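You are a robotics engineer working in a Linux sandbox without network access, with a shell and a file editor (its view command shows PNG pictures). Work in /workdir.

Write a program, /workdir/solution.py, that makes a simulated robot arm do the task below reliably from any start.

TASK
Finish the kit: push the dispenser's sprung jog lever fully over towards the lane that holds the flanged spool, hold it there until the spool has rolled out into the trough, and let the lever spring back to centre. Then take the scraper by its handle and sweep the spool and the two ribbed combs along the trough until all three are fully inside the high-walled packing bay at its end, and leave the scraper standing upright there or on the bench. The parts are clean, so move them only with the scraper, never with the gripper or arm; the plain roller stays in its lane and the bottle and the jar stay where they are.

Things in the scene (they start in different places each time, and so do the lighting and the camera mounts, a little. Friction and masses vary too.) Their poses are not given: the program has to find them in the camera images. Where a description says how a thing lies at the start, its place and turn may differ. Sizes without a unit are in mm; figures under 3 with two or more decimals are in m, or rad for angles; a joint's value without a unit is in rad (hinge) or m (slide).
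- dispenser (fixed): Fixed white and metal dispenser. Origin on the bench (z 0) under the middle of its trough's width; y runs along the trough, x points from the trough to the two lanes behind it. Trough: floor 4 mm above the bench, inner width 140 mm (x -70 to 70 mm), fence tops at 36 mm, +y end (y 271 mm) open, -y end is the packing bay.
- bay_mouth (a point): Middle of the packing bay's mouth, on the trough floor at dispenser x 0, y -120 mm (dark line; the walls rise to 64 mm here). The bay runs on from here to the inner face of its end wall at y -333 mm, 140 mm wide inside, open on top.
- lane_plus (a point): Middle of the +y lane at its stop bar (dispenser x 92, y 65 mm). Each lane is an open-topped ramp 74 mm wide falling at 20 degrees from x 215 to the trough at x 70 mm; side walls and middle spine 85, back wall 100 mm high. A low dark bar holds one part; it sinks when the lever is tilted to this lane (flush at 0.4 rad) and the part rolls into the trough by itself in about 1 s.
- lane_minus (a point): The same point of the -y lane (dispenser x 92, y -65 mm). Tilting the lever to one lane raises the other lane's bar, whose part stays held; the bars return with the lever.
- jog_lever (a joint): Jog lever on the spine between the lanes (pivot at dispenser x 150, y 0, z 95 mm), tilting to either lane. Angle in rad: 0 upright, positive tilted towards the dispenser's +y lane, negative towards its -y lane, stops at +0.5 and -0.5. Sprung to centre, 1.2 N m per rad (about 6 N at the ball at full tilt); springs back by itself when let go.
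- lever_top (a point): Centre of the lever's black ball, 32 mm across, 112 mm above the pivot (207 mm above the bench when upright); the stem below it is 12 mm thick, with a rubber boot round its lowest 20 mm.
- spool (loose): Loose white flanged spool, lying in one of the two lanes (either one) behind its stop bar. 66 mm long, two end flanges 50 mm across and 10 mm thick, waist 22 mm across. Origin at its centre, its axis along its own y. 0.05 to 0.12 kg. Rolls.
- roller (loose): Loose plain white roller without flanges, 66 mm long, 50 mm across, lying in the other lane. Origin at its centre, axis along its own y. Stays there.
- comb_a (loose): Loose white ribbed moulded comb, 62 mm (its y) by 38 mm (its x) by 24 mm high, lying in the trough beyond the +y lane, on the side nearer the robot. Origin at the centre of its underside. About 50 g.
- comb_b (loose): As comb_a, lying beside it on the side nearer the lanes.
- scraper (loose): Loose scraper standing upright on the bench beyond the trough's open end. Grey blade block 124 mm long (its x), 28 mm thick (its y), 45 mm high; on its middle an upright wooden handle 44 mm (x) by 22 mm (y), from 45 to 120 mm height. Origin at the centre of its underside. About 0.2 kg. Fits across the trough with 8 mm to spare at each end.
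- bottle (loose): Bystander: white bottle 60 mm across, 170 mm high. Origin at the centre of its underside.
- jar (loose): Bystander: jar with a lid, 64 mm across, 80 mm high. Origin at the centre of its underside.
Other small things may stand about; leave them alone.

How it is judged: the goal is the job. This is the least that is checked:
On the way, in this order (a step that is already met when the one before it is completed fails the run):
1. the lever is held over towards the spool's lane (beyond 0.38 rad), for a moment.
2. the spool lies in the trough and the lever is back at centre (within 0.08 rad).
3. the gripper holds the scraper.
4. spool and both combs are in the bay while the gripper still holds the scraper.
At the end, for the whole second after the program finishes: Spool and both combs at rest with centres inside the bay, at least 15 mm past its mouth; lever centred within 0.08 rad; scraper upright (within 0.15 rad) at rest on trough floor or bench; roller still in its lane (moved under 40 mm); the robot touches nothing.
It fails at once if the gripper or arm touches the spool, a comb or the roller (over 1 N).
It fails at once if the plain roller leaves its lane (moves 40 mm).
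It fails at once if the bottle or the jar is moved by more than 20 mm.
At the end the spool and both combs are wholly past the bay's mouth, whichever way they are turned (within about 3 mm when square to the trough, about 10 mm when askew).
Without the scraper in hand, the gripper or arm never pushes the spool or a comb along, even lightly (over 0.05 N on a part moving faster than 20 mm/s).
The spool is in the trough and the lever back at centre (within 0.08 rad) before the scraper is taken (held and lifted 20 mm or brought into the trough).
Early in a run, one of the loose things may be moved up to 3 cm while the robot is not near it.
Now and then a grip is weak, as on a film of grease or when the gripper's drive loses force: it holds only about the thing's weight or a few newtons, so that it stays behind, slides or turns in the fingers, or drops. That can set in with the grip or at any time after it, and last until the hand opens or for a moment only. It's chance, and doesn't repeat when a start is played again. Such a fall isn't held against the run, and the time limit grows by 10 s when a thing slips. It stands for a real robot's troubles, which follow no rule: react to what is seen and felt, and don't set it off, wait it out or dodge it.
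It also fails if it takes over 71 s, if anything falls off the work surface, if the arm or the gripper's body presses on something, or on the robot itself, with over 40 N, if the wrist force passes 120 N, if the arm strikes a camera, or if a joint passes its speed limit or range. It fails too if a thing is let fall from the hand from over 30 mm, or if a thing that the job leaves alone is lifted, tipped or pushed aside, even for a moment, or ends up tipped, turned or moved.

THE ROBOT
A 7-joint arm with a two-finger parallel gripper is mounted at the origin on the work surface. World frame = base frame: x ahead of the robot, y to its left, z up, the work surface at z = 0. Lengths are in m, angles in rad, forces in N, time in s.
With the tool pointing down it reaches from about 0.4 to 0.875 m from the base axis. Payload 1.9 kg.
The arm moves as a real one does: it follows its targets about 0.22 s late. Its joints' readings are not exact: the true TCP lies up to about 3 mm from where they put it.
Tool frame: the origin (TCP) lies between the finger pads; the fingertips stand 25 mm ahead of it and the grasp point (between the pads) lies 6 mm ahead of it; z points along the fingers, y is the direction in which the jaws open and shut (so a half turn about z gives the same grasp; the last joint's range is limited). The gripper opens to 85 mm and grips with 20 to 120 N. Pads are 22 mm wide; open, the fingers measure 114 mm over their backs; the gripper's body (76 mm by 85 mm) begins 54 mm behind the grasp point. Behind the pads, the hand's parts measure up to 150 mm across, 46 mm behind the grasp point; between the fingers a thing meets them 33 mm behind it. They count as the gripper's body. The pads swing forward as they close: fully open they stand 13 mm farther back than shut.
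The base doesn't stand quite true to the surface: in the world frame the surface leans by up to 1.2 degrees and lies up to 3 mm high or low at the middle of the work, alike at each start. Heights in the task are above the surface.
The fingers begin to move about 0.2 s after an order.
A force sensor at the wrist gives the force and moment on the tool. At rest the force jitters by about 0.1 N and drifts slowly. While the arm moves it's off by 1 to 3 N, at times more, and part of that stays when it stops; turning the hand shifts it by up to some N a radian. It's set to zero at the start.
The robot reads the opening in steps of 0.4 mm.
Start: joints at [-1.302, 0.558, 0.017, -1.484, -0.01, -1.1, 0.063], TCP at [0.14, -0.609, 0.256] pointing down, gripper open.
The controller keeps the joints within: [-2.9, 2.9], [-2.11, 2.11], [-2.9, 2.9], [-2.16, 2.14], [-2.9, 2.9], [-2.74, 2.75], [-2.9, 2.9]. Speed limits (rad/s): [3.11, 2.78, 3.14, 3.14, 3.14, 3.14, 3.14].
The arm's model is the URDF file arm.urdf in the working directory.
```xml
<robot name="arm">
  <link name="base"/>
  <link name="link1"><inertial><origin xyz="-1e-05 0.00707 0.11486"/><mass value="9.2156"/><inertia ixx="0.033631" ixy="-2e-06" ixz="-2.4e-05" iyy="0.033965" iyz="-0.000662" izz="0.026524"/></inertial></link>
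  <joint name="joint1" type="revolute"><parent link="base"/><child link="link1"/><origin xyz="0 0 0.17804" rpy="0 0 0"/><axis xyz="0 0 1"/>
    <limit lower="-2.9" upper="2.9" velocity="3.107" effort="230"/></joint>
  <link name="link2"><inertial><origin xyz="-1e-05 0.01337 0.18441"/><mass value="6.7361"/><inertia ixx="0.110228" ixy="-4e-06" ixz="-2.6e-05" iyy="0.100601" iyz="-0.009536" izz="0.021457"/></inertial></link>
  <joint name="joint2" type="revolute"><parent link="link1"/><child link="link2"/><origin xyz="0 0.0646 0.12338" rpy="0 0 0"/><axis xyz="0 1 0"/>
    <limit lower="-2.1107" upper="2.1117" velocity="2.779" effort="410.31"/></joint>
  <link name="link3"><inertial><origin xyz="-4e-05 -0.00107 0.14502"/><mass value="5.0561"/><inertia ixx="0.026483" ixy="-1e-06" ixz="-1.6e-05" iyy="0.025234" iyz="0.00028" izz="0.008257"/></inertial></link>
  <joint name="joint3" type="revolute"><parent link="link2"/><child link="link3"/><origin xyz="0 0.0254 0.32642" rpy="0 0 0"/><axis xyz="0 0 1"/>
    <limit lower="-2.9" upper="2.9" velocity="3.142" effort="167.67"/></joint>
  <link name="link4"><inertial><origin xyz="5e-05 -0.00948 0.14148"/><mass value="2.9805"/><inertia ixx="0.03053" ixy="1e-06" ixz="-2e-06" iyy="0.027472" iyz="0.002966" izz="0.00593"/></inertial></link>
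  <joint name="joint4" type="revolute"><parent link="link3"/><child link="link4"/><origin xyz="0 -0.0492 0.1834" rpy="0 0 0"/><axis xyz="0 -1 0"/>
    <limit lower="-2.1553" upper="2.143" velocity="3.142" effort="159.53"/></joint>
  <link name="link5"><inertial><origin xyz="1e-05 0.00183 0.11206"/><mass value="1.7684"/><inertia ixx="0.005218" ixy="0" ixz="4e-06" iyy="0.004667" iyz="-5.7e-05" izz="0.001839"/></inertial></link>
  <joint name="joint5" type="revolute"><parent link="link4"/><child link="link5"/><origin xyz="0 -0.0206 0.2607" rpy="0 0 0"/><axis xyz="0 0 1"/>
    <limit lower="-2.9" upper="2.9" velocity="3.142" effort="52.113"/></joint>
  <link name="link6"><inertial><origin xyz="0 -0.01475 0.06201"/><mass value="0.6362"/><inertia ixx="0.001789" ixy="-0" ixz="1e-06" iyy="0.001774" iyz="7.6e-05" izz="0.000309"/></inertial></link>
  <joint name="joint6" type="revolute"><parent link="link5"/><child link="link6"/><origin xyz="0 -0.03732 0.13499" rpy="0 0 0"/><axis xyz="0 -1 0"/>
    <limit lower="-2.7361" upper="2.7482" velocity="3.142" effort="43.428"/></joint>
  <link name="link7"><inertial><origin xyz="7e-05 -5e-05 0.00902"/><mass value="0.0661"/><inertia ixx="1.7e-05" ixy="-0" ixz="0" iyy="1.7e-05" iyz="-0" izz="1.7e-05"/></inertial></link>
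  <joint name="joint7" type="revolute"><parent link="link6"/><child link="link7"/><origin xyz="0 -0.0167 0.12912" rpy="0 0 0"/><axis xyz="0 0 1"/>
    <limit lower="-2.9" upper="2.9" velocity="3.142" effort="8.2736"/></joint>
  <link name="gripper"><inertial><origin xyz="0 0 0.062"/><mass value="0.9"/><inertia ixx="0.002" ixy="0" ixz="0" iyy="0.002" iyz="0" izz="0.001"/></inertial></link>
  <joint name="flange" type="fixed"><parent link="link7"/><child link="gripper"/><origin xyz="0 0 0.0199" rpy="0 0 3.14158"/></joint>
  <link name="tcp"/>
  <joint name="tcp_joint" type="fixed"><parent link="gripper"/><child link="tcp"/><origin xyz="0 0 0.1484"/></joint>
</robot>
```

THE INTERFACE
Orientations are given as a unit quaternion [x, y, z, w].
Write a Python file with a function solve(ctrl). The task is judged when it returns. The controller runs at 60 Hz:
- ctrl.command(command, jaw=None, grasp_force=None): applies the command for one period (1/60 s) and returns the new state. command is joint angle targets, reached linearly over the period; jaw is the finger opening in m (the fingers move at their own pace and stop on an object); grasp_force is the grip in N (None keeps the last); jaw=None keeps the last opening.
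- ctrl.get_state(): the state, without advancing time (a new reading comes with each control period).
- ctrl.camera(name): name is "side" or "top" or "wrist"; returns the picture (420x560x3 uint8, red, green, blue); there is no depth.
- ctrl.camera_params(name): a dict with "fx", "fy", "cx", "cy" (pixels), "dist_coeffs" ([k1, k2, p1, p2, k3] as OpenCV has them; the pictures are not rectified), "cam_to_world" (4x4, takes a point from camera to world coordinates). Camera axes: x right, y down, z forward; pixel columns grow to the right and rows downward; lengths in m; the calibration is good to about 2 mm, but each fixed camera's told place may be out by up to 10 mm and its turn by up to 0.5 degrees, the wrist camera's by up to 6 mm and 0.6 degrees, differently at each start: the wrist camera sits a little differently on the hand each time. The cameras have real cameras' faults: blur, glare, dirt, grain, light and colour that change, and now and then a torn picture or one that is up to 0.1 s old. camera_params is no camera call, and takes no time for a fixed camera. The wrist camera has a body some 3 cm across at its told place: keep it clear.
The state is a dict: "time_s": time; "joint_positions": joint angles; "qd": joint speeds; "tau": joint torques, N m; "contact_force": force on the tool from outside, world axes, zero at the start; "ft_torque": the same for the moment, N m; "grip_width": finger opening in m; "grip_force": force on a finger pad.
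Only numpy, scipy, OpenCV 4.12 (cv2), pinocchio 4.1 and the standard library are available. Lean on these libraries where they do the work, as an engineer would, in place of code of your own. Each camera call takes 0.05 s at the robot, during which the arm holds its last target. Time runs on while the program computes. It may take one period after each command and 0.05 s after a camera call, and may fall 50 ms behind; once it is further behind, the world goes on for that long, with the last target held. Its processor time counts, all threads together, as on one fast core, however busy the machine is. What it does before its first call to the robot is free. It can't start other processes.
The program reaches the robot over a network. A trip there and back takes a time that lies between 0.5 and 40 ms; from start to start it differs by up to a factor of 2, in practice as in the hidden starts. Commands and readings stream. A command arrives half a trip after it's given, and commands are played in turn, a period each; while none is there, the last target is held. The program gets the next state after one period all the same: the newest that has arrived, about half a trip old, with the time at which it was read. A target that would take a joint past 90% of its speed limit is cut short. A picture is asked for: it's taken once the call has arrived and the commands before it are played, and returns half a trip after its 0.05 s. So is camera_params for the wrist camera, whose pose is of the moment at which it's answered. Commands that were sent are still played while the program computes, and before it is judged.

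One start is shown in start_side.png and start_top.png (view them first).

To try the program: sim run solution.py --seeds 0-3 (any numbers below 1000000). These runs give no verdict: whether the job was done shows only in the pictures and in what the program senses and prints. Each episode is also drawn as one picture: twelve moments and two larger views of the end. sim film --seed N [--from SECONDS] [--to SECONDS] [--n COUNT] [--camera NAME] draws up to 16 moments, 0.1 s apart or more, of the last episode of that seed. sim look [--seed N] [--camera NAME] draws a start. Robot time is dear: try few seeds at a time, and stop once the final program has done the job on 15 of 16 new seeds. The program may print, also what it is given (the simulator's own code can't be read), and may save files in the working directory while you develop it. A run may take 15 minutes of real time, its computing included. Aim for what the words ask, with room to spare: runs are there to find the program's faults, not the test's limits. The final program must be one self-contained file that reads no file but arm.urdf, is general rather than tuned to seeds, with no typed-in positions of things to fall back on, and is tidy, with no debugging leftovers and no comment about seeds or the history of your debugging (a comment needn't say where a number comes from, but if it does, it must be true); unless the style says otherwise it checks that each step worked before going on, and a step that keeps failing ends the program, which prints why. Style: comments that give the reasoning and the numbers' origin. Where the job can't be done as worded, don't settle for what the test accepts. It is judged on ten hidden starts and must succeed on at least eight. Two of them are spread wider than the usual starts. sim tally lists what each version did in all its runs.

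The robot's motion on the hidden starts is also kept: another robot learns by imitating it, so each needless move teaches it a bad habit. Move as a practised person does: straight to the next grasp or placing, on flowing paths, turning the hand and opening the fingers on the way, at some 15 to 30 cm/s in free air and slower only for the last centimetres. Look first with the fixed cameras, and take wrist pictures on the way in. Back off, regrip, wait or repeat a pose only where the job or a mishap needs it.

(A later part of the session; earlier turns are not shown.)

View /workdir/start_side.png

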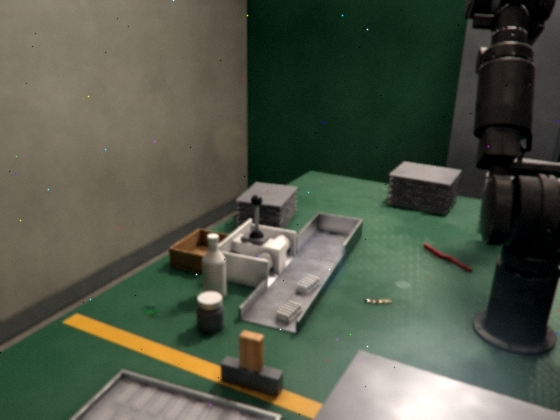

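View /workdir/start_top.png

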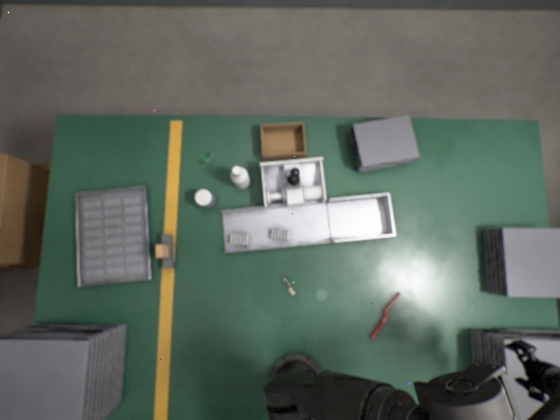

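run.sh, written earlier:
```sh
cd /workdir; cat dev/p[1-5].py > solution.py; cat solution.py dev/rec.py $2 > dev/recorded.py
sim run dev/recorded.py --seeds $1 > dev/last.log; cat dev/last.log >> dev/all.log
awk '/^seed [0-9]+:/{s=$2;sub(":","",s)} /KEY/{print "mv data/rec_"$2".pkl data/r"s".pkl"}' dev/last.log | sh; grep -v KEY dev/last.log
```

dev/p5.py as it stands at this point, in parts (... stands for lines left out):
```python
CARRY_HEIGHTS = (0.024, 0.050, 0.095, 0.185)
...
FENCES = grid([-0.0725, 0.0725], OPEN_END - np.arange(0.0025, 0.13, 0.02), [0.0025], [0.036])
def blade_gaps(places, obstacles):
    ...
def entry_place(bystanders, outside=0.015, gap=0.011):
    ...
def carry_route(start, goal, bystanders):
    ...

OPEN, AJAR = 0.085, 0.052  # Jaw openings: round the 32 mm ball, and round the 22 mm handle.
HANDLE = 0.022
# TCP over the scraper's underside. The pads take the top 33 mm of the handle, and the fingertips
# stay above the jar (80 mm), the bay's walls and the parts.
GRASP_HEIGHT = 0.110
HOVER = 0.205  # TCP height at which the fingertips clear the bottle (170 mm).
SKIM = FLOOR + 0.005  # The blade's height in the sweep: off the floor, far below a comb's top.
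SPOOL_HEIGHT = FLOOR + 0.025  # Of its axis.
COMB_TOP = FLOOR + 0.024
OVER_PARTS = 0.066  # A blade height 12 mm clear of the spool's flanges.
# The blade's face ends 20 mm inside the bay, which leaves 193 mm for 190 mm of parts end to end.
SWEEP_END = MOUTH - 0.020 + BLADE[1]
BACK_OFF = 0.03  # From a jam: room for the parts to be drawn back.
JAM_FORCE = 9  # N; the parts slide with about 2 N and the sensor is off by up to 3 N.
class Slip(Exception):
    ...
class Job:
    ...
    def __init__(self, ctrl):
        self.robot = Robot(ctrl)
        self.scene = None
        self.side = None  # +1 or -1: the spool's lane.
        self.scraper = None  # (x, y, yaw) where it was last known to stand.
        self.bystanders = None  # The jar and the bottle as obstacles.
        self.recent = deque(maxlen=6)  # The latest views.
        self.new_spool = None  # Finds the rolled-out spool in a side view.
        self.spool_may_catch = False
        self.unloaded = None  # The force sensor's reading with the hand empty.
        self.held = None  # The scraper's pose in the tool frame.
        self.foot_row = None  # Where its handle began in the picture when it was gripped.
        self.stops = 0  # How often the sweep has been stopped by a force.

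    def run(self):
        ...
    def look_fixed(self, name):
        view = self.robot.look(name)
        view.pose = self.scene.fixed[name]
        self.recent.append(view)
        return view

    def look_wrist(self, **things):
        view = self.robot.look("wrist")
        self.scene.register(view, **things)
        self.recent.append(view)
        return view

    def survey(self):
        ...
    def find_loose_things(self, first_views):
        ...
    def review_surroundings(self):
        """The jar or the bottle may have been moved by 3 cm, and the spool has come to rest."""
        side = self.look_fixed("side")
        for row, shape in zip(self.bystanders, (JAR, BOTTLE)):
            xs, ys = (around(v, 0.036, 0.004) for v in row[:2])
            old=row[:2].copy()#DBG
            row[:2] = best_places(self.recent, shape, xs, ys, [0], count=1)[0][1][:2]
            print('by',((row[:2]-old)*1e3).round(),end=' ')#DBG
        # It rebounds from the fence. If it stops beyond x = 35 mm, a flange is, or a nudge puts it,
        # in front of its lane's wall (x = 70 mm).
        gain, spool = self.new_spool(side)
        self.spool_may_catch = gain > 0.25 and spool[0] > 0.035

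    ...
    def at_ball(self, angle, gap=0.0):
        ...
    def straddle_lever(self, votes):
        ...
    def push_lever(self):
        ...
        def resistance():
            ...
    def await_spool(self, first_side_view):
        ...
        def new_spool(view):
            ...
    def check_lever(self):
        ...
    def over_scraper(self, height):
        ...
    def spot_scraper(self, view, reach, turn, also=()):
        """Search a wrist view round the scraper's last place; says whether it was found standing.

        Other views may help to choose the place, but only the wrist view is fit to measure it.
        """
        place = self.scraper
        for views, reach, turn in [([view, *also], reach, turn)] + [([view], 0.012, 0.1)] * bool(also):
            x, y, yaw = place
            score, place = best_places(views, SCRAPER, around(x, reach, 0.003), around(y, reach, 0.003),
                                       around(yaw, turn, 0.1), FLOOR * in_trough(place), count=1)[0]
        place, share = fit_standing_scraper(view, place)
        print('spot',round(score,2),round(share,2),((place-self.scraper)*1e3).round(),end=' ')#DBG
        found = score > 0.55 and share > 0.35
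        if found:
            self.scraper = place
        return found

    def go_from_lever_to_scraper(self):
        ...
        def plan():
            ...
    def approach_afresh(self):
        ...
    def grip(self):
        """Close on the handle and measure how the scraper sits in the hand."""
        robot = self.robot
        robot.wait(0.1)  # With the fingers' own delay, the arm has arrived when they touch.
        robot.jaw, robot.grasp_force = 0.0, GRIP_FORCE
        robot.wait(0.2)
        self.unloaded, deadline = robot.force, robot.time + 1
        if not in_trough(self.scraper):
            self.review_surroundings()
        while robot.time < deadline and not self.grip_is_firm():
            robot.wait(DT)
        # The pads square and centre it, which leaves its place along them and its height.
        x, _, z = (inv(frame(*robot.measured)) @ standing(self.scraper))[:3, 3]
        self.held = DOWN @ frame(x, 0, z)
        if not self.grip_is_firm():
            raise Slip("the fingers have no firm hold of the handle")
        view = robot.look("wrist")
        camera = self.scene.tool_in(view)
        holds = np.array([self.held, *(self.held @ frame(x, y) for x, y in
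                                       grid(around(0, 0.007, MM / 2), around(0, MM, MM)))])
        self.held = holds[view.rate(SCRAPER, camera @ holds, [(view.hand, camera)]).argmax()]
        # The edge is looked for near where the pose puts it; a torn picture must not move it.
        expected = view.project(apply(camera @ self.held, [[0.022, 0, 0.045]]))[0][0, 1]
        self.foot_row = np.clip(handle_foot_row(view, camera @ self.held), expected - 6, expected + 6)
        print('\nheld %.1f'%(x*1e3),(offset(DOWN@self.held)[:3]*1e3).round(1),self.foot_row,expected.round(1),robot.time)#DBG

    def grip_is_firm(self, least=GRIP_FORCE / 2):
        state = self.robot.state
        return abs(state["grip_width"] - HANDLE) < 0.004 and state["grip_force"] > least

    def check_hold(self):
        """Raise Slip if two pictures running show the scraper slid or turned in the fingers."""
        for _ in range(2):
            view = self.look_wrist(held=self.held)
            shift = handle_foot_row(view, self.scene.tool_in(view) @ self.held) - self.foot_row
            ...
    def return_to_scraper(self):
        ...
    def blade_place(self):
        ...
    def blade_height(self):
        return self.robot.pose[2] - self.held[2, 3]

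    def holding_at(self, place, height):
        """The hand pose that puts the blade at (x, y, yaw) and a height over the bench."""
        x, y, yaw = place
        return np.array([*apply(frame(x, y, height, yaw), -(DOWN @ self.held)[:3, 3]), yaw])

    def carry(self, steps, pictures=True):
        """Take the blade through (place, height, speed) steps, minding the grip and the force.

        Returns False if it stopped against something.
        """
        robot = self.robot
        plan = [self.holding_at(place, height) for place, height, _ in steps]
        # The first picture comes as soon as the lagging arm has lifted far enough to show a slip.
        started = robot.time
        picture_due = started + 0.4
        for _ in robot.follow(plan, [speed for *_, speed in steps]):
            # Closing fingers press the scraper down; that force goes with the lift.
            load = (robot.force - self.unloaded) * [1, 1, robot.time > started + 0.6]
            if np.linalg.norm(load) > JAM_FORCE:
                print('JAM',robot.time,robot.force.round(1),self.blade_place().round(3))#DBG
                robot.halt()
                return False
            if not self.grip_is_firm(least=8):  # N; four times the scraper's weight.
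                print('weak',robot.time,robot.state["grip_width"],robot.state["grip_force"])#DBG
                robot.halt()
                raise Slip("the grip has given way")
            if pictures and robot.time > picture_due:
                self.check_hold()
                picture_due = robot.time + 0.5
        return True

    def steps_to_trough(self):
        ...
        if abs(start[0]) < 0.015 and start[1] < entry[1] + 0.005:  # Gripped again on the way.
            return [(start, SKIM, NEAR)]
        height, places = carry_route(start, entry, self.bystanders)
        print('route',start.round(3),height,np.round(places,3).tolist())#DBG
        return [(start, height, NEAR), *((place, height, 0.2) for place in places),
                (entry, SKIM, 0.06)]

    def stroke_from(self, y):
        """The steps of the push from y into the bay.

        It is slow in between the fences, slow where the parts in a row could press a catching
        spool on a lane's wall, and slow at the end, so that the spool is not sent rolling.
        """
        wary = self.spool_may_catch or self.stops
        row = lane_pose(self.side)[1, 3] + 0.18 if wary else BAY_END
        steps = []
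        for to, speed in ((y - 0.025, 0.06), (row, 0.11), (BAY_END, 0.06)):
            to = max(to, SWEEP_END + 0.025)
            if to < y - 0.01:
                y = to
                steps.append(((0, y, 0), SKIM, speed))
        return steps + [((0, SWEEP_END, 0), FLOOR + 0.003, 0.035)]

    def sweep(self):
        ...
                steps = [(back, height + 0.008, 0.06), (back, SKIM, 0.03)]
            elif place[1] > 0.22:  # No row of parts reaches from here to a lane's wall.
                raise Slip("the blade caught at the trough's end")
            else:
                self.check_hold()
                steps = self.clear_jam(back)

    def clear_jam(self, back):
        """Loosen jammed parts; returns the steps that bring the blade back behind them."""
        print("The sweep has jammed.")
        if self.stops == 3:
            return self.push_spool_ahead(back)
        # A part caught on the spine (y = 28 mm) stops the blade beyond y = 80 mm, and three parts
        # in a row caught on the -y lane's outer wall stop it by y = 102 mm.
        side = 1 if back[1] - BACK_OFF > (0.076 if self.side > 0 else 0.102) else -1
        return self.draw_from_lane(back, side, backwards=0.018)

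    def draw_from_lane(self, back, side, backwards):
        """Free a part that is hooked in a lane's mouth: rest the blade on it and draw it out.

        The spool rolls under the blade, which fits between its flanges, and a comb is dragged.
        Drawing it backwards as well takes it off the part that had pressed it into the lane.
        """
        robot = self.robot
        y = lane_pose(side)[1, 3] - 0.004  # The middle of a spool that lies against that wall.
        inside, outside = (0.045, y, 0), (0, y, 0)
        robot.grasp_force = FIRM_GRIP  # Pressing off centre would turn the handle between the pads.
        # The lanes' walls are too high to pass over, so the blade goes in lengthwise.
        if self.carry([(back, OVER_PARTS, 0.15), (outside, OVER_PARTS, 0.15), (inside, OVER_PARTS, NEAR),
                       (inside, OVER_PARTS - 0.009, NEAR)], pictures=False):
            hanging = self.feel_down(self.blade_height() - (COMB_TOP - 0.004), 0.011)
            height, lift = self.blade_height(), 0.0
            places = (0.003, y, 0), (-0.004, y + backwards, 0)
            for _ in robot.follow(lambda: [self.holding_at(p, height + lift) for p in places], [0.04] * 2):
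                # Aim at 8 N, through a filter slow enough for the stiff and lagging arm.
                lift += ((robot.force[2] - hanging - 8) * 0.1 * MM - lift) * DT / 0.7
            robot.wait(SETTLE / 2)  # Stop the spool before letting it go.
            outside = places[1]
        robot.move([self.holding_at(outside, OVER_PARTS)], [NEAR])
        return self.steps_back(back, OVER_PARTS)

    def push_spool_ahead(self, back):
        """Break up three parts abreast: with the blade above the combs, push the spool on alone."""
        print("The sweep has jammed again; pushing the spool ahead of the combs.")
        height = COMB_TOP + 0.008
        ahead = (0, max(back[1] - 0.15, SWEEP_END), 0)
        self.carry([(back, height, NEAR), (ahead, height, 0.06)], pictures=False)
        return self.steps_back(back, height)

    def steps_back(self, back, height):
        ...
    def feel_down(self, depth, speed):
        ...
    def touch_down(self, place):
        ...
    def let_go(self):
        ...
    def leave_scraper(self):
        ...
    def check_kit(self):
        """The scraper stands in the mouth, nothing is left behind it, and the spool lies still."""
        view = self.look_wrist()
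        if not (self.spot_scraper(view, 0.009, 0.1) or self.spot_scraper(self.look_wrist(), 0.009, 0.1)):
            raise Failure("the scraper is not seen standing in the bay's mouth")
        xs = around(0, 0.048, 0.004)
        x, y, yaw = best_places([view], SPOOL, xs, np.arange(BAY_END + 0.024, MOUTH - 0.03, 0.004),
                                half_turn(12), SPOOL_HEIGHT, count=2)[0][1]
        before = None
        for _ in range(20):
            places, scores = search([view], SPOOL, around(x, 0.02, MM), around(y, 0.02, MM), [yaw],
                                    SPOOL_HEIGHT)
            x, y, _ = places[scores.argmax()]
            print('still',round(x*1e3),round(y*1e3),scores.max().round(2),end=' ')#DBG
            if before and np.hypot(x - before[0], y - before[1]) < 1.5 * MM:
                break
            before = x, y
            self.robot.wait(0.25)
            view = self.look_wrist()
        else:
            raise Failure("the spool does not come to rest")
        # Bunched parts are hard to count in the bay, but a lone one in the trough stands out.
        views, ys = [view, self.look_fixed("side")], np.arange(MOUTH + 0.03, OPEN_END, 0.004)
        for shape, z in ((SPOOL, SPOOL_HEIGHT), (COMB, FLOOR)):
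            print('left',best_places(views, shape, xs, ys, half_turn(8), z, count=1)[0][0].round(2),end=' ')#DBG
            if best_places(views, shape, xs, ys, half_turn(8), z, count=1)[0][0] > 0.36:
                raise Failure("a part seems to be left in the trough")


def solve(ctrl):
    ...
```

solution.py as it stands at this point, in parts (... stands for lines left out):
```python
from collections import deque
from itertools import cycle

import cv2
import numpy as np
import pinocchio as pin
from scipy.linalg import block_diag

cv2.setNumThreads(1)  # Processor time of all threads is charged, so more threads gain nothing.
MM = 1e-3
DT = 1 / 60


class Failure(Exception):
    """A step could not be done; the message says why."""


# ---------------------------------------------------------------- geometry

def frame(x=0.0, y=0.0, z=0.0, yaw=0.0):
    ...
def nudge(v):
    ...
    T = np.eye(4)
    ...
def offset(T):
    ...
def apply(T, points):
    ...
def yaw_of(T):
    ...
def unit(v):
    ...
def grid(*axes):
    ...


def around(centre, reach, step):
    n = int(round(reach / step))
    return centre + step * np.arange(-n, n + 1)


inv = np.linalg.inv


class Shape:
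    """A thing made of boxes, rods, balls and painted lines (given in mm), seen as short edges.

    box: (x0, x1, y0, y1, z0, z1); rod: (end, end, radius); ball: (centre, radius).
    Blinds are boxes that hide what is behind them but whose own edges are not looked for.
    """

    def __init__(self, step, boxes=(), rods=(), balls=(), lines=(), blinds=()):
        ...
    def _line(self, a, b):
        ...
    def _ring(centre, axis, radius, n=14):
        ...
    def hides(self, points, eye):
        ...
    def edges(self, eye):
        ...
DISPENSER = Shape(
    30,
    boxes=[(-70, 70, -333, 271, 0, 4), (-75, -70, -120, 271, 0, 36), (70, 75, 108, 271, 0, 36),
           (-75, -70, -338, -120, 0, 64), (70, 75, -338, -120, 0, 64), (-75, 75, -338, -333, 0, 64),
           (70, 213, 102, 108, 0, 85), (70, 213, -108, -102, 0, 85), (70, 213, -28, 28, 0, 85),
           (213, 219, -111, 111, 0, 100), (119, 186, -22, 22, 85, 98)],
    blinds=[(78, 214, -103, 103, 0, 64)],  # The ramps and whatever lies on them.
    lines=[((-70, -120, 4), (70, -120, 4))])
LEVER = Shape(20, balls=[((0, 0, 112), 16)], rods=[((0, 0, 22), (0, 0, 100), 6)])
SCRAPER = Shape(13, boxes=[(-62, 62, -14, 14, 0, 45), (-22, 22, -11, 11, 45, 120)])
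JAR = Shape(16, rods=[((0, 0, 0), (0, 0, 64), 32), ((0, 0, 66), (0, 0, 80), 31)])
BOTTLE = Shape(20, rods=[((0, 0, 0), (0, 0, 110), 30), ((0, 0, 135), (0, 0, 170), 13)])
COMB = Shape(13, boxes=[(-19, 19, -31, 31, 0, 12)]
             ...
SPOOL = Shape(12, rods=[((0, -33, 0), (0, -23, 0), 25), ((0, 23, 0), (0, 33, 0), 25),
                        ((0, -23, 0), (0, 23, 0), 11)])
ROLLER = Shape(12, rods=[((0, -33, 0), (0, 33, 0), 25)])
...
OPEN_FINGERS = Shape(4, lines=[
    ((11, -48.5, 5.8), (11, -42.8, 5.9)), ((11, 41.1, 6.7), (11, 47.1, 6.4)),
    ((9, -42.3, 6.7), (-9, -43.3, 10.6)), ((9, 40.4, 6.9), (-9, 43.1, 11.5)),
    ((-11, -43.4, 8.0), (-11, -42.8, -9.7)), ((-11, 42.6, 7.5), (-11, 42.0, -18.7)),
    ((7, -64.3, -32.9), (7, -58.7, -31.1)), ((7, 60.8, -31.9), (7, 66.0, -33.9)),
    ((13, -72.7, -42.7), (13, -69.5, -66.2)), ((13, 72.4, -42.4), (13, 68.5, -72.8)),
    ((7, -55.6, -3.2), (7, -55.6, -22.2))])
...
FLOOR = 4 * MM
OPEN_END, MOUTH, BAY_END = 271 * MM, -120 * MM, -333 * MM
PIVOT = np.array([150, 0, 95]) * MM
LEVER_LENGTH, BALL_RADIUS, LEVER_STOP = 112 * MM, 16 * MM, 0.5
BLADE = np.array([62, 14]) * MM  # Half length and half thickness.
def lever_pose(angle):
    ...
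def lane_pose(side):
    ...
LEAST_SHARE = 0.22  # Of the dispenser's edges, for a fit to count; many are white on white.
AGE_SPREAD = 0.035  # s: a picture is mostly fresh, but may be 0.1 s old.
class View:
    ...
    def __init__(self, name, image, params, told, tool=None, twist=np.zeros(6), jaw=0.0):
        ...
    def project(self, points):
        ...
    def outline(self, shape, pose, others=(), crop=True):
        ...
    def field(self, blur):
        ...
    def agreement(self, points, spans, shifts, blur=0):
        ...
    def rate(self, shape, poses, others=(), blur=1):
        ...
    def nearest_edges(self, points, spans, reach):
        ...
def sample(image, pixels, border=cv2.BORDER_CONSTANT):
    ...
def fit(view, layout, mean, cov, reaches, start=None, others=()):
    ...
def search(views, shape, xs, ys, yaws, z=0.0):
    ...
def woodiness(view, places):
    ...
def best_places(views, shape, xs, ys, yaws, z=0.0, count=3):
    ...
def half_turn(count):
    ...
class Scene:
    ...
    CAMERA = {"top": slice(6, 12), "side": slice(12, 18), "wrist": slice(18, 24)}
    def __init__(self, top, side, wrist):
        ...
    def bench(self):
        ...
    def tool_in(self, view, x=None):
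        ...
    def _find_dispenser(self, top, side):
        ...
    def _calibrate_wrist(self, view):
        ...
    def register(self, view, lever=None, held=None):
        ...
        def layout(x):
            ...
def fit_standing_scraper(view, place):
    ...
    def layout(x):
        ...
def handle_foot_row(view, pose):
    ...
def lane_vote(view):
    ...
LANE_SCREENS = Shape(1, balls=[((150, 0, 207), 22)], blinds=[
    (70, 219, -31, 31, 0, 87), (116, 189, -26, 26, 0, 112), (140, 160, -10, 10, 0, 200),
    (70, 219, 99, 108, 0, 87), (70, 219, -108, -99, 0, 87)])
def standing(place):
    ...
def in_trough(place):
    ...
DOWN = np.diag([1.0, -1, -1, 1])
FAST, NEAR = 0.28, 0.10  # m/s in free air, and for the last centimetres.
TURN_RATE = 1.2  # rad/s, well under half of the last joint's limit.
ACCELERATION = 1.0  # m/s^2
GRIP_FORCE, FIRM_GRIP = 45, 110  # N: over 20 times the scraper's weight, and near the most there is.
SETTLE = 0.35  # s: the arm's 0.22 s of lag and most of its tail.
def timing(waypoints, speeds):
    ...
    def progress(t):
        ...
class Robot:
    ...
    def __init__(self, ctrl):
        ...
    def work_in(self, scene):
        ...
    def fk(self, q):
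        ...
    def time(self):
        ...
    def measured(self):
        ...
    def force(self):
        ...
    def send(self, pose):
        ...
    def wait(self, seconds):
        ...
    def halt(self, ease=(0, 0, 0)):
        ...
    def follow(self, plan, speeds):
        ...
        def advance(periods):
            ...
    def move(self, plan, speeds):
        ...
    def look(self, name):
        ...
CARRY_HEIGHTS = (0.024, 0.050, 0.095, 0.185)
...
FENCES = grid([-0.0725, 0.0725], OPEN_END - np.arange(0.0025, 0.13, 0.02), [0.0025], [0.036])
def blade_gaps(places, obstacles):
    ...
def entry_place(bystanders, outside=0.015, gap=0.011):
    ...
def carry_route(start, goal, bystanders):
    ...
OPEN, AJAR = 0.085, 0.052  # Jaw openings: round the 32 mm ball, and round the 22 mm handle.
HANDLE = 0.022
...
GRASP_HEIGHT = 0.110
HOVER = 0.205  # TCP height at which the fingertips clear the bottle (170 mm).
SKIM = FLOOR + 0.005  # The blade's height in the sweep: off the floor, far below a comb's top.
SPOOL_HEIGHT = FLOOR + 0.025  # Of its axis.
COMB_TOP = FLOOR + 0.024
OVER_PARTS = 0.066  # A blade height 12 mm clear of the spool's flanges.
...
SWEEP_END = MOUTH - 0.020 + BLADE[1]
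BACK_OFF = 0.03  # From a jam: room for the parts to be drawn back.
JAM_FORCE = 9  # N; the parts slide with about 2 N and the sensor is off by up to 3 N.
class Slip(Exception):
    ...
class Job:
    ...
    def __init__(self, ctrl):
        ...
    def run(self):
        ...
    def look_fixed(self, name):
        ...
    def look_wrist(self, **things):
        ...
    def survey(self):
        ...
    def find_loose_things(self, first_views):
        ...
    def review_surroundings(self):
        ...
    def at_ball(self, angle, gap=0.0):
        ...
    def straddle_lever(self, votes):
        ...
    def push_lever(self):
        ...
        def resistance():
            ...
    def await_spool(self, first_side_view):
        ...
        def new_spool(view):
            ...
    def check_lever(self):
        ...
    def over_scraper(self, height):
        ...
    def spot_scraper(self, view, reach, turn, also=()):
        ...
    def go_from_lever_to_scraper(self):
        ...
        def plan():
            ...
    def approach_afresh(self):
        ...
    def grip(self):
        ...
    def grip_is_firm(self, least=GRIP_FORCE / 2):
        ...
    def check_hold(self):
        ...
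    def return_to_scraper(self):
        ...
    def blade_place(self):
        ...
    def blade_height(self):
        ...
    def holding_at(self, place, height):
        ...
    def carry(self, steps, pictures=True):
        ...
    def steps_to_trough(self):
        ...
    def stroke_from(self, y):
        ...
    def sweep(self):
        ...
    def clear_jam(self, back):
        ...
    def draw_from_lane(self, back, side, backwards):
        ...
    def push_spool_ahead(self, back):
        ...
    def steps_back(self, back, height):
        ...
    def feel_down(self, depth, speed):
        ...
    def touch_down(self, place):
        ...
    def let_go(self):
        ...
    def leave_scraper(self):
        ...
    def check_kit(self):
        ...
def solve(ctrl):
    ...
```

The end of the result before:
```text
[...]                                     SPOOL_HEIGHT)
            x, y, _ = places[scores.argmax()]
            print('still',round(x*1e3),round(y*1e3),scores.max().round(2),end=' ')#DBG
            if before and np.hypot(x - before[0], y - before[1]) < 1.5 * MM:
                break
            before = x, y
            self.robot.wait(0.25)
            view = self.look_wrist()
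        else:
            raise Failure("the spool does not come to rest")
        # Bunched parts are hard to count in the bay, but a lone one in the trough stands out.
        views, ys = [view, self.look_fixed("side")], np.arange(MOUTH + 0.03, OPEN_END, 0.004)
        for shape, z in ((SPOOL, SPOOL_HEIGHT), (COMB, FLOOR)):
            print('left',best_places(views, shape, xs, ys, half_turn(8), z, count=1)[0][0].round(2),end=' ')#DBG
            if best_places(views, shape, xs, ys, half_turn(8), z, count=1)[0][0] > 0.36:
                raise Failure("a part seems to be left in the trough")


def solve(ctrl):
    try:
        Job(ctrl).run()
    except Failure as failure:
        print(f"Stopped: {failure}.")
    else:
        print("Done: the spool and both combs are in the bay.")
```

```bash
cd /workdir; export OMP_NUM_THREADS=1; cat dev/ed.py; cat dev/common.py | head -40; ls -la data | head -50; timeout 100 python - <<'E'
import pickle,glob,numpy as np
for f in sorted(glob.glob('data/r*.pkl')):
    tr=pickle.load(open(f,'rb'))['tr']
    if len(tr)==0 or tr.shape[1]<14: continue
    w,g=tr[:,12],tr[:,13]
    h=np.where((g>30))[0]
    if len(h)==0: print(f,'nohold');continue
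    s=slice(h[0]+5,h[-1]); gg=g[s]
    low=gg<30; run=0;best=0
    for l in low:
        run=run+1 if l else 0; best=max(best,run)
    print(f,np.percentile(gg,[0,1,5,50,95,100]).round(1),best)
E
sim tally | tail -20
```

```text
def sub(f,*pairs):
    s=open(f'dev/{f}.py').read()
    for a,b in zip(pairs[::2],pairs[1::2]):
        assert s.count(a)==1,(f,a,s.count(a)); s=s.replace(a,b)
    open(f'dev/{f}.py','w').write(s)
import sys,pickle; sys.path.insert(0,'dev')
from survey import fk
np.set_printoptions(precision=1,suppress=True,linewidth=170)
def draw(im,v,things,f=2,col=(255,0,0),k=.25):
    for sh,T in things:
        p,s=v.outline(sh,T);u=v.project(p)[0]
        for a,b in zip(u-s*k,u+s*k): cv2.line(im,tuple(((a+.5)*f*16-8).astype(int)),tuple(((b+.5)*f*16-8).astype(int)),col,1,cv2.LINE_AA,4)
def zoom(a,f): return cv2.resize(np.clip(a,0,255).astype(np.uint8),None,fx=f,fy=f,interpolation=cv2.INTER_CUBIC)
def mont(t,n,name='a'):
    t=list(t)+[t[0]*0]*(-len(t)%n);cv2.imwrite(f'pics/{name}.png',np.vstack([np.hstack(t[i:i+n]) for i in range(0,len(t),n)])[...,::-1])
def load(i):
    d=pickle.load(open(f'data/r{i}.pkl','rb'));V=[]
    for a in d['views']:
        v=View(a['name'],a['raw'],a['params'],a['told'],a['tool'],a['twist'],a['jaw']);v.t=a['t'];v.raw=a['raw'];v.pose=a['pose'];v.jaw=a['jaw'];V.append(v)
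    S=Scene.__new__(Scene);S.mean,S.cov,S.origin=d['scene'];S.lane_votes=[]
    return V,S,d['tr']
def label(im,s): im=im.copy();cv2.putText(im,s,(5,20),0,.7,(255,0,255),2);return im
def trace(tr,a,b,n=3):
    for r in tr[(tr[:,0]>a)&(tr[:,0]<b)][::n]: print('%.2f'%r[0],r[1:5]*1e3,r[5:9]*1e3,r[9:12],'%.1f %.1f'%(r[12]*1e3,r[13]),r[14:].round(2)*100)
total 324884
drwxr-xr-x 2 agent agent     4096 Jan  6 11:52 .
drwxr-xr-x 5 agent agent     4096 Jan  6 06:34 ..
-rw-r--r-- 1 agent agent    31900 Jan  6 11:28 jams.pkl
-rw-r--r-- 1 agent agent 12793805 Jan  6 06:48 r0.pkl
-rw-r--r-- 1 agent agent 12791629 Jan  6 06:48 r1.pkl
-rw-r--r-- 1 agent agent 35650731 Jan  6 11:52 r10.pkl
-rw-r--r-- 1 agent agent 25573292 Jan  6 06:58 r11.pkl
-rw-r--r-- 1 agent agent 12796797 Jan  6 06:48 r2.pkl
-rw-r--r-- 1 agent agent 12795165 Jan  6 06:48 r3.pkl
-rw-r--r-- 1 agent agent 24861723 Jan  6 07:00 r4.pkl
-rw-r--r-- 1 agent agent 24147857 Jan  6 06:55 r5.pkl
-rw-r--r-- 1 agent agent 24156289 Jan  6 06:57 r6.pkl
-rw-r--r-- 1 agent agent 29123431 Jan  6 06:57 r7.pkl
-rw-r--r-- 1 agent agent 24153025 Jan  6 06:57 r8.pkl
-rw-r--r-- 1 agent agent 24150849 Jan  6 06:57 r9.pkl
-rw-r--r-- 1 agent agent  4941133 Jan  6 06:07 s0.pkl
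-rw-r--r-- 1 agent agent  4941133 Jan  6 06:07 s1.pkl
-rw-r--r-- 1 agent agent  4941133 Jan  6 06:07 s10.pkl
-rw-r--r-- 1 agent agent  4941133 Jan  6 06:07 s11.pkl
-rw-r--r-- 1 agent agent  4941133 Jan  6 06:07 s2.pkl
-rw-r--r-- 1 agent agent  4941133 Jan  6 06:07 s3.pkl
-rw-r--r-- 1 agent agent  4941133 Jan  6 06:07 s4.pkl
-rw-r--r-- 1 agent agent  4941133 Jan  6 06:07 s5.pkl
-rw-r--r-- 1 agent agent  4941133 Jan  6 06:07 s6.pkl
-rw-r--r-- 1 agent agent  4941133 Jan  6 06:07 s7.pkl
-rw-r--r-- 1 agent agent  4941133 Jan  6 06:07 s8.pkl
-rw-r--r-- 1 agent agent  4941133 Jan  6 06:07 s9.pkl
-rw-r--r-- 1 agent agent 10296026 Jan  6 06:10 survey.pkl
data/r0.pkl [43.9 43.9 43.9 45.3 45.4 45.4] 0
data/r1.pkl [43.9 43.9 43.9 45.  45.  45. ] 0
data/r10.pkl [  0.    0.   44.2  53.9 109.6 112.9] 47
data/r11.pkl [43.4 43.4 43.4 43.6 43.7 44.3] 0
data/r2.pkl [43.8 43.8 43.8 46.1 46.1 46.1] 0
data/r3.pkl [44.  44.  44.  45.1 45.1 45.1] 0
data/r4.pkl [46.2 46.2 46.2 46.3 46.4 48.4] 0
data/r5.pkl [44.  44.  44.1 44.1 45.7 46.3] 0
data/r6.pkl [44.2 44.2 44.2 44.3 44.3 46. ] 0
data/r7.pkl [45.8 46.  46.  46.1 46.3 51.9] 0
data/r8.pkl [43.7 43.7 43.7 44.  44.1 44.9] 0
data/r9.pkl [43.9 43.9 43.9 44.1 45.2 46.4] 0
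version 1, dev/cap.py: 12 runs, on seeds 0-11; peak wrist force 0 N, highest fall 0 mm, largest shift of a thing to be left alone 0 mm
version 2, dev/survey.py: 1 runs, on seeds 0; peak wrist force 1 N, highest fall 0 mm, largest shift of a thing to be left alone 0 mm
version 3, dev/recorded.py: 1 runs, on seeds 0; peak wrist force 0 N, highest fall 0 mm, largest shift of a thing to be left alone 0 mm
version 4, dev/recorded.py: 1 runs, on seeds 0; peak wrist force 20 N, highest fall 1 mm, largest shift of a thing to be left alone 0 mm
version 5, dev/recorded.py: 5 runs, on seeds 0-4; peak wrist force 84 N, highest fall 1 mm, largest shift of a thing to be left alone 0 mm
version 6, dev/recorded.py: 6 runs, on seeds 0-5; peak wrist force 17 N, highest fall 1 mm, largest shift of a thing to be left alone 0 mm
version 7, dev/recorded.py: 8 runs, on seeds 4-11; peak wrist force 49 N, highest fall 1 mm, largest shift of a thing to be left alone 0 mm
version 8, dev/recorded.py: 1 runs, on seeds 10; peak wrist force 15 N, highest fall 1 mm, largest shift of a thing to be left alone 0 mm
version 9, dev/recorded.py: 1 runs, on seeds 10; peak wrist force 79 N, highest fall 1 mm, largest shift of a thing to be left alone 0 mm
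version 10, dev/recorded.py: 1 runs, on seeds 10; peak wrist force 102 N, highest fall 6 mm, largest shift of a thing to be left alone 0 mm
version 11, dev/recorded.py: 1 runs, on seeds 10; peak wrist force 43 N, highest fall 1 mm, largest shift of a thing to be left alone 0 mm
version 12, dev/recorded.py: 2 runs, on seeds 10; peak wrist force 39 N, highest fall 1 mm, largest shift of a thing to be left alone 0 mm
The program as it stands hasn't run.
```

```bash
cd /workdir; cp -r dev /tmp/dev_bak; python - <<'E'
exec(open('dev/ed.py').read())
sub('p1','''from collections import deque
from itertools import cycle
''','''"""Finish the kit: jog the spool out of its lane and sweep it and the combs into the packing bay.

Everything is found by matching edge models to the pictures. The dispenser, the one large fixed
thing, is the reference for both seeing and moving: the fixed cameras give its first pose, and
each wrist picture taken on the way refines it.

The hand straddles the lever's ball with open fingers, so the lane need not be known until the
wrist camera has had a close look. The scraper is gripped by the top of its handle, which keeps the
hand well above the parts, and one stroke takes all three into the bay. Force, grip and pictures
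are watched throughout; a slip leads to a new grip and a jam to loosening the parts.
"""

from collections import deque
''','''MM = 1e-3
DT = 1 / 60
''','''MM = 1e-3
DT = 1 / 60
inv = np.linalg.inv
''','''inv = np.linalg.inv


class Shape''','''class Shape''')
s=open('dev/p5.py').read()
a=s.index('    def stroke_from'); b=s.index('    def clear_jam')
s=s[:a]+'''    def stroke(self, y, end):
        """The steps of a push along the trough from y to end.

        It is slow in between the fences, slow where the parts in a row could press a catching
        spool on a lane's wall, and slow at the end, so that the spool is not sent rolling.
        """
        wary = self.spool_may_catch or self.stops
        row = lane_pose(self.side)[1, 3] + 0.18 if wary else end
        steps = []
        for to, speed in ((y - 0.025, 0.06), (row, 0.11), (end, 0.06)):
            to = max(to, end + 0.025)
            if to < y - 0.01:
                y = to
                steps.append(((0, y, 0), SKIM, speed))
        # In the bay the blade sinks to just off the floor, ready to be stood there.
        return steps + [((0, min(y, end), 0), FLOOR + 0.003 if end == SWEEP_END else SKIM, 0.035)]

    def sweep(self):
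        """Bring the blade in behind the combs and push everything into the bay."""
        steps = self.steps_to_trough()
        while True:
            # Combs that come alongside a spool caught in the -y lane's mouth wedge it fast, so it
            # is freed first, while even two combs in a row (124 mm) are still short of it.
            free_first = self.spool_may_catch and self.side < 0
            end = 0.115 if free_first else SWEEP_END
            (_, y, _), *_ = steps[-1]
            if self.carry(steps + self.stroke(y, end)):
                if not free_first:
                    return
                print("The spool has stopped in its lane's mouth; drawing it out.")
                steps = self.draw_from_lane((0, end + 0.01, 0), self.side, backwards=0)
                self.spool_may_catch = False
            elif self.blade_place()[1] - BLADE[1] < MOUTH - 0.006:
                # The blade is inside, with the parts against the end wall: take the load off.
                self.robot.move([self.robot.pose + [0, 2 * MM, 0, 0]], [NEAR])
                return
            else:
                steps = self.get_past_stop()

    def get_past_stop(self):
        """Deal with whatever stopped the blade; returns the steps to where the push resumes."""
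        place, height = self.blade_place(), self.blade_height()
        if not in_trough(place - [0, 0.05, 0]):
            raise Failure("the scraper met something on its way to the trough")
        farthest = entry_place(self.bystanders, outside=0.04, gap=0.003)[1]
        back = np.array([0, min(place[1] + BACK_OFF, farthest), 0])
        landed = height > COMB_TOP - 0.007
        self.robot.move([self.holding_at(place, height + 0.008) if landed
                         else self.holding_at(back, SKIM)], [NEAR])
        self.stops += 1
        if self.stops > 5:
            raise Failure("the sweep keeps jamming")
        if landed:
            print("The blade came down on something; lowering it farther back.")
            return [(back, height + 0.008, 0.06), (back, SKIM, 0.03)]
        if place[1] > 0.22:  # No row of parts reaches from here to a lane's wall.
            raise Slip("the blade caught at the trough's end")
        self.check_hold()
        return self.clear_jam(back)

'''+s[b:]
open('dev/p5.py','w').write(s)
sub('p5','''SKIM = FLOOR + 0.005  # The blade's height in the sweep: off the floor, far below a comb's top.
''','''# The blade's height in the sweep. It still meets a comb's 12 mm base, and clears the floor's edge
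# even after a slide in the fingers too small to be seen.
SKIM = FLOOR + 0.008
''',
'''        self.recent = deque(maxlen=6)  # The latest views.
''','''        self.from_above = deque(maxlen=4)  # The latest top and wrist views.
''',
'''        view.pose = self.scene.fixed[name]
        self.recent.append(view)
''','''        view.pose = self.scene.fixed[name]
        if name == "top":
            self.from_above.append(view)
''','''        self.scene.register(view, **things)
        self.recent.append(view)''','''        self.scene.register(view, **things)
        self.from_above.append(view)''',
'''        side = self.look_fixed("side")
        for row''','''        side = self.look_fixed("side")
        views = [side, *self.from_above]
        for row''','best_places(self.recent, shape','best_places(views, shape',
'''        if not in_trough(self.scraper):
            self.review_surroundings()''','''        if self.held is None:  # The first grip: use the time that the fingers take to close.
            self.review_surroundings()''',
'''    def grip_is_firm(self, least=GRIP_FORCE / 2):
        state = self.robot.state
        return abs(state["grip_width"] - HANDLE) < 0.004 and state["grip_force"] > least
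''','''    def grip_is_firm(self):
        state = self.robot.state
        return abs(state["grip_width"] - HANDLE) < 0.004 and state["grip_force"] > 0.6 * GRIP_FORCE
''','''    def carry(self, steps, pictures=True):
        """Take the blade through (place, height, speed) steps, minding the grip and the force.

        Returns False if it stopped against something.
        """''','''    def carry(self, steps, over_parts=False):
        """Take the blade through (place, height, speed) steps, minding the force and the grip.

        Returns False if it stopped against something. Over the parts there is nowhere to stand
        the scraper, so there a slip is left to be found once the blade is behind them again.
        """''','picture_due = started + 0.4\n','picture_due, weak_periods = started + 0.4, 0\n',
'''            if not self.grip_is_firm(least=8):  # N; four times the scraper's weight.
''','''            if over_parts:
                continue
            weak_periods = 0 if self.grip_is_firm() else weak_periods + 1
            if weak_periods > 3:  # A knock may unload a pad for an instant.
''','if pictures and robot.time > picture_due:','if robot.time > picture_due:',
'''        if self.carry([(back, OVER_PARTS, 0.15), (outside, OVER_PARTS, 0.15), (inside, OVER_PARTS, NEAR),
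                       (inside, OVER_PARTS - 0.009, NEAR)], pictures=False):''','''        way_in = [(back, OVER_PARTS, 0.15), (outside, OVER_PARTS, 0.15),
                  (inside, OVER_PARTS, NEAR), (inside, OVER_PARTS - 0.009, NEAR)]
        if self.carry(way_in, over_parts=True):''','0.06)], pictures=False)','0.06)], over_parts=True)',
'''        print("The sweep has jammed again; pushing the spool ahead of the combs.")
''','',
'''        place = self.scraper
        for views, reach, turn in [([view, *also], reach, turn)] + [([view], 0.012, 0.1)] * bool(also):
            x, y, yaw = place
            score, place = best_places(views, SCRAPER, around(x, reach, 0.003), around(y, reach, 0.003),
                                       around(yaw, turn, 0.1), FLOOR * in_trough(place), count=1)[0]
''','''        def best_near(place, views, reach, turn):
            xs, ys = (around(v, reach, 0.003) for v in place[:2])
            return best_places(views, SCRAPER, xs, ys, around(place[2], turn, 0.1),
                               FLOOR * in_trough(place), count=1)[0]

        score, place = best_near(self.scraper, [view, *also], reach, turn)
        if also:
            score, place = best_near(place, [view], 0.012, 0.1)
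''')
E
cat > dev/hook_slip.py <<'E'

# test only: emulate a greasy grip by opening the jaws a hair while the readings stay as in a firm grip
_cmd=_Rec.command; _gs=_Rec.get_state; _H=dict(t0=None,done=False,on=False)
def _spoof(st):
    if _H['on']: st=dict(st,grip_width=.022,grip_force=44.)
    return st
def _c(s,q,jaw=None,grasp_force=None):
    st=s.c.get_state()
    if 'delay' not in _H: _H['delay']=float(open('/workdir/dev/delay.txt').read())
    if _H['t0'] is None and st['grip_force']>30: _H['t0']=st['time_s']
    if _H['on'] and jaw: _H['on']=False; _H['done']=True
    if not _H['done'] and not _H['on'] and _H['t0'] and st['time_s']>_H['t0']+_H['delay']: _H['on']=True; print('HOOK slip',st['time_s'])
    return _spoof(_cmd(s,q,.0232 if _H['on'] else jaw,grasp_force))
_Rec.command=_c; _Rec.get_state=lambda s:_spoof(_gs(s))
E
echo 0.0 > dev/delay.txt; sh dev/run.sh 12 dev/hook_slip.py; echo 1.0 > dev/delay.txt; sh dev/run.sh 13 dev/hook_slip.py
```

```text
seed 12: ran (34.47 s, 1.15 s of it while the program computed)
  peaks (forces smoothed over 0.04 s; joint_speed as a share of its limit): {'wrist_N': 17.22, 'joint_speed': 0.33}
  printed:
    votes [-0.75 -0.97 -0.33 -1.   -0.84]
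    lever -0.9 9.1 6.2
    loose [(0.77, [-2.0, 358.0, 873.0]), (0.65, [166.0, 214.0, 0.0]), (0.66, [130.0, 388.0, 0.0])]
    spool 0.39 [ 0.048 -0.083  0.   ] centre -0.02 0.35
    spot 0.91 0.43 [ 1.  4. 13.] spot 0.98 0.55 [-4. -0. 25.] by [3. 3.] by [-1.  1.] spool 0.45 [-0.036 -0.068  0.   ] 
    held -0.1 [   2.4    1.  -110.7] 200.0 200.5 10.8
    route [-0.004  0.364  0.91 ] 0.024 [[0.0, 0.3, 0.0]]
    HOOK slip 10.8167
    -12 -14 Taking the scraper again: it has moved in the fingers.
    down [-0.0046  0.361   0.0008] [ 0.2 -0.1  0.1] 13.1833
    spot 0.86 0.61 [ 2. -0. 26.] 
    held 0.1 [   2.1   -1.  -109.4] 201.0 201.5 14.5583
    route [-0.002  0.361  0.777] 0.024 [[0.0, 0.3, 0.0]]
    0 0 0 0 0 0 0 0 JAM 19.9083 [-0.3  2.8  9.1] [-0.    -0.094 -0.002]
    0 The sweep has jammed.
    down [ 0.0452 -0.0686  0.0256] [-0.3  0.4 -0.8] 24.975
    0 0 0 down [ 0.0013 -0.1256  0.0035] [-0.6  1.1 -1.8] 30.875
    spot 0.84 0.64 [ 0.  0. 24.] still -40 -234 0.66 still -40 -234 0.63 left 0.27 left 0.21 Done: the spool and both combs are in the bay.
    end at 33.2
seed 12 drawn, picture: /workdir/pics/film_41_12.png
1 run
seed 13: ran (28.67 s, 2.02 s of it while the program computed)
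  peaks (forces smoothed over 0.04 s; joint_speed as a share of its limit): {'wrist_N': 24.66, 'joint_speed': 0.18}
  printed:
    votes [-0.47 -0.79 -0.49 -0.93 -0.84]
    lever 1.9 8.1 5.7083
    loose [(0.59, [-102.0, 390.0, 87.0]), (0.62, [252.0, 236.0, 0.0]), (0.66, [154.0, 334.0, 0.0])]
    spool 0.76 [ 0.015 -0.068  0.   ] centre 0.0 0.39
    spot 1.03 0.48 [ -2.   7. -56.] spot 1.08 0.68 [-1.  3. -0.] by [1. 2.] by [ 1. -1.] spool 0.6 [-0.039 -0.074  0.   ] 
    held -0.5 [  -2.5    1.  -110.8] 211.0 210.2 10.5583
    route [-0.106  0.401  0.031] 0.024 [[0.0, 0.3, 0.0]]
    0 HOOK slip 11.575
    0 1 JAM 12.375 [-0.6  2.3  9.3] [0.003 0.287 0.002]
    Taking the scraper again: the blade caught at the trough's end.
    down [0.0012 0.3067 0.0119] [ 0.4 -1.2  7.5] 12.975
    spot 0.84 0.35 [-5.  6. 28.] spot 1.01 0.66 [-5.  4. 10.] 
    held -0.3 [  -1.3    1.  -110.8] 208.0 208.4 17.275
    0 0 0 0 0 0 0 0 0 0 down [ 0.0011 -0.1262  0.0036] [-0.7  0.3 -2.6] 24.8
    spot 0.88 0.52 [ 1. -1.  2.] still -41 -234 0.55 still -43 -235 0.54 still -42 -235 0.52 left 0.19 left 0.23 Done: the spool and both combs are in the bay.
    end at 27.4
seed 13 drawn, picture: /workdir/pics/film_42_13.png
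1 run
```

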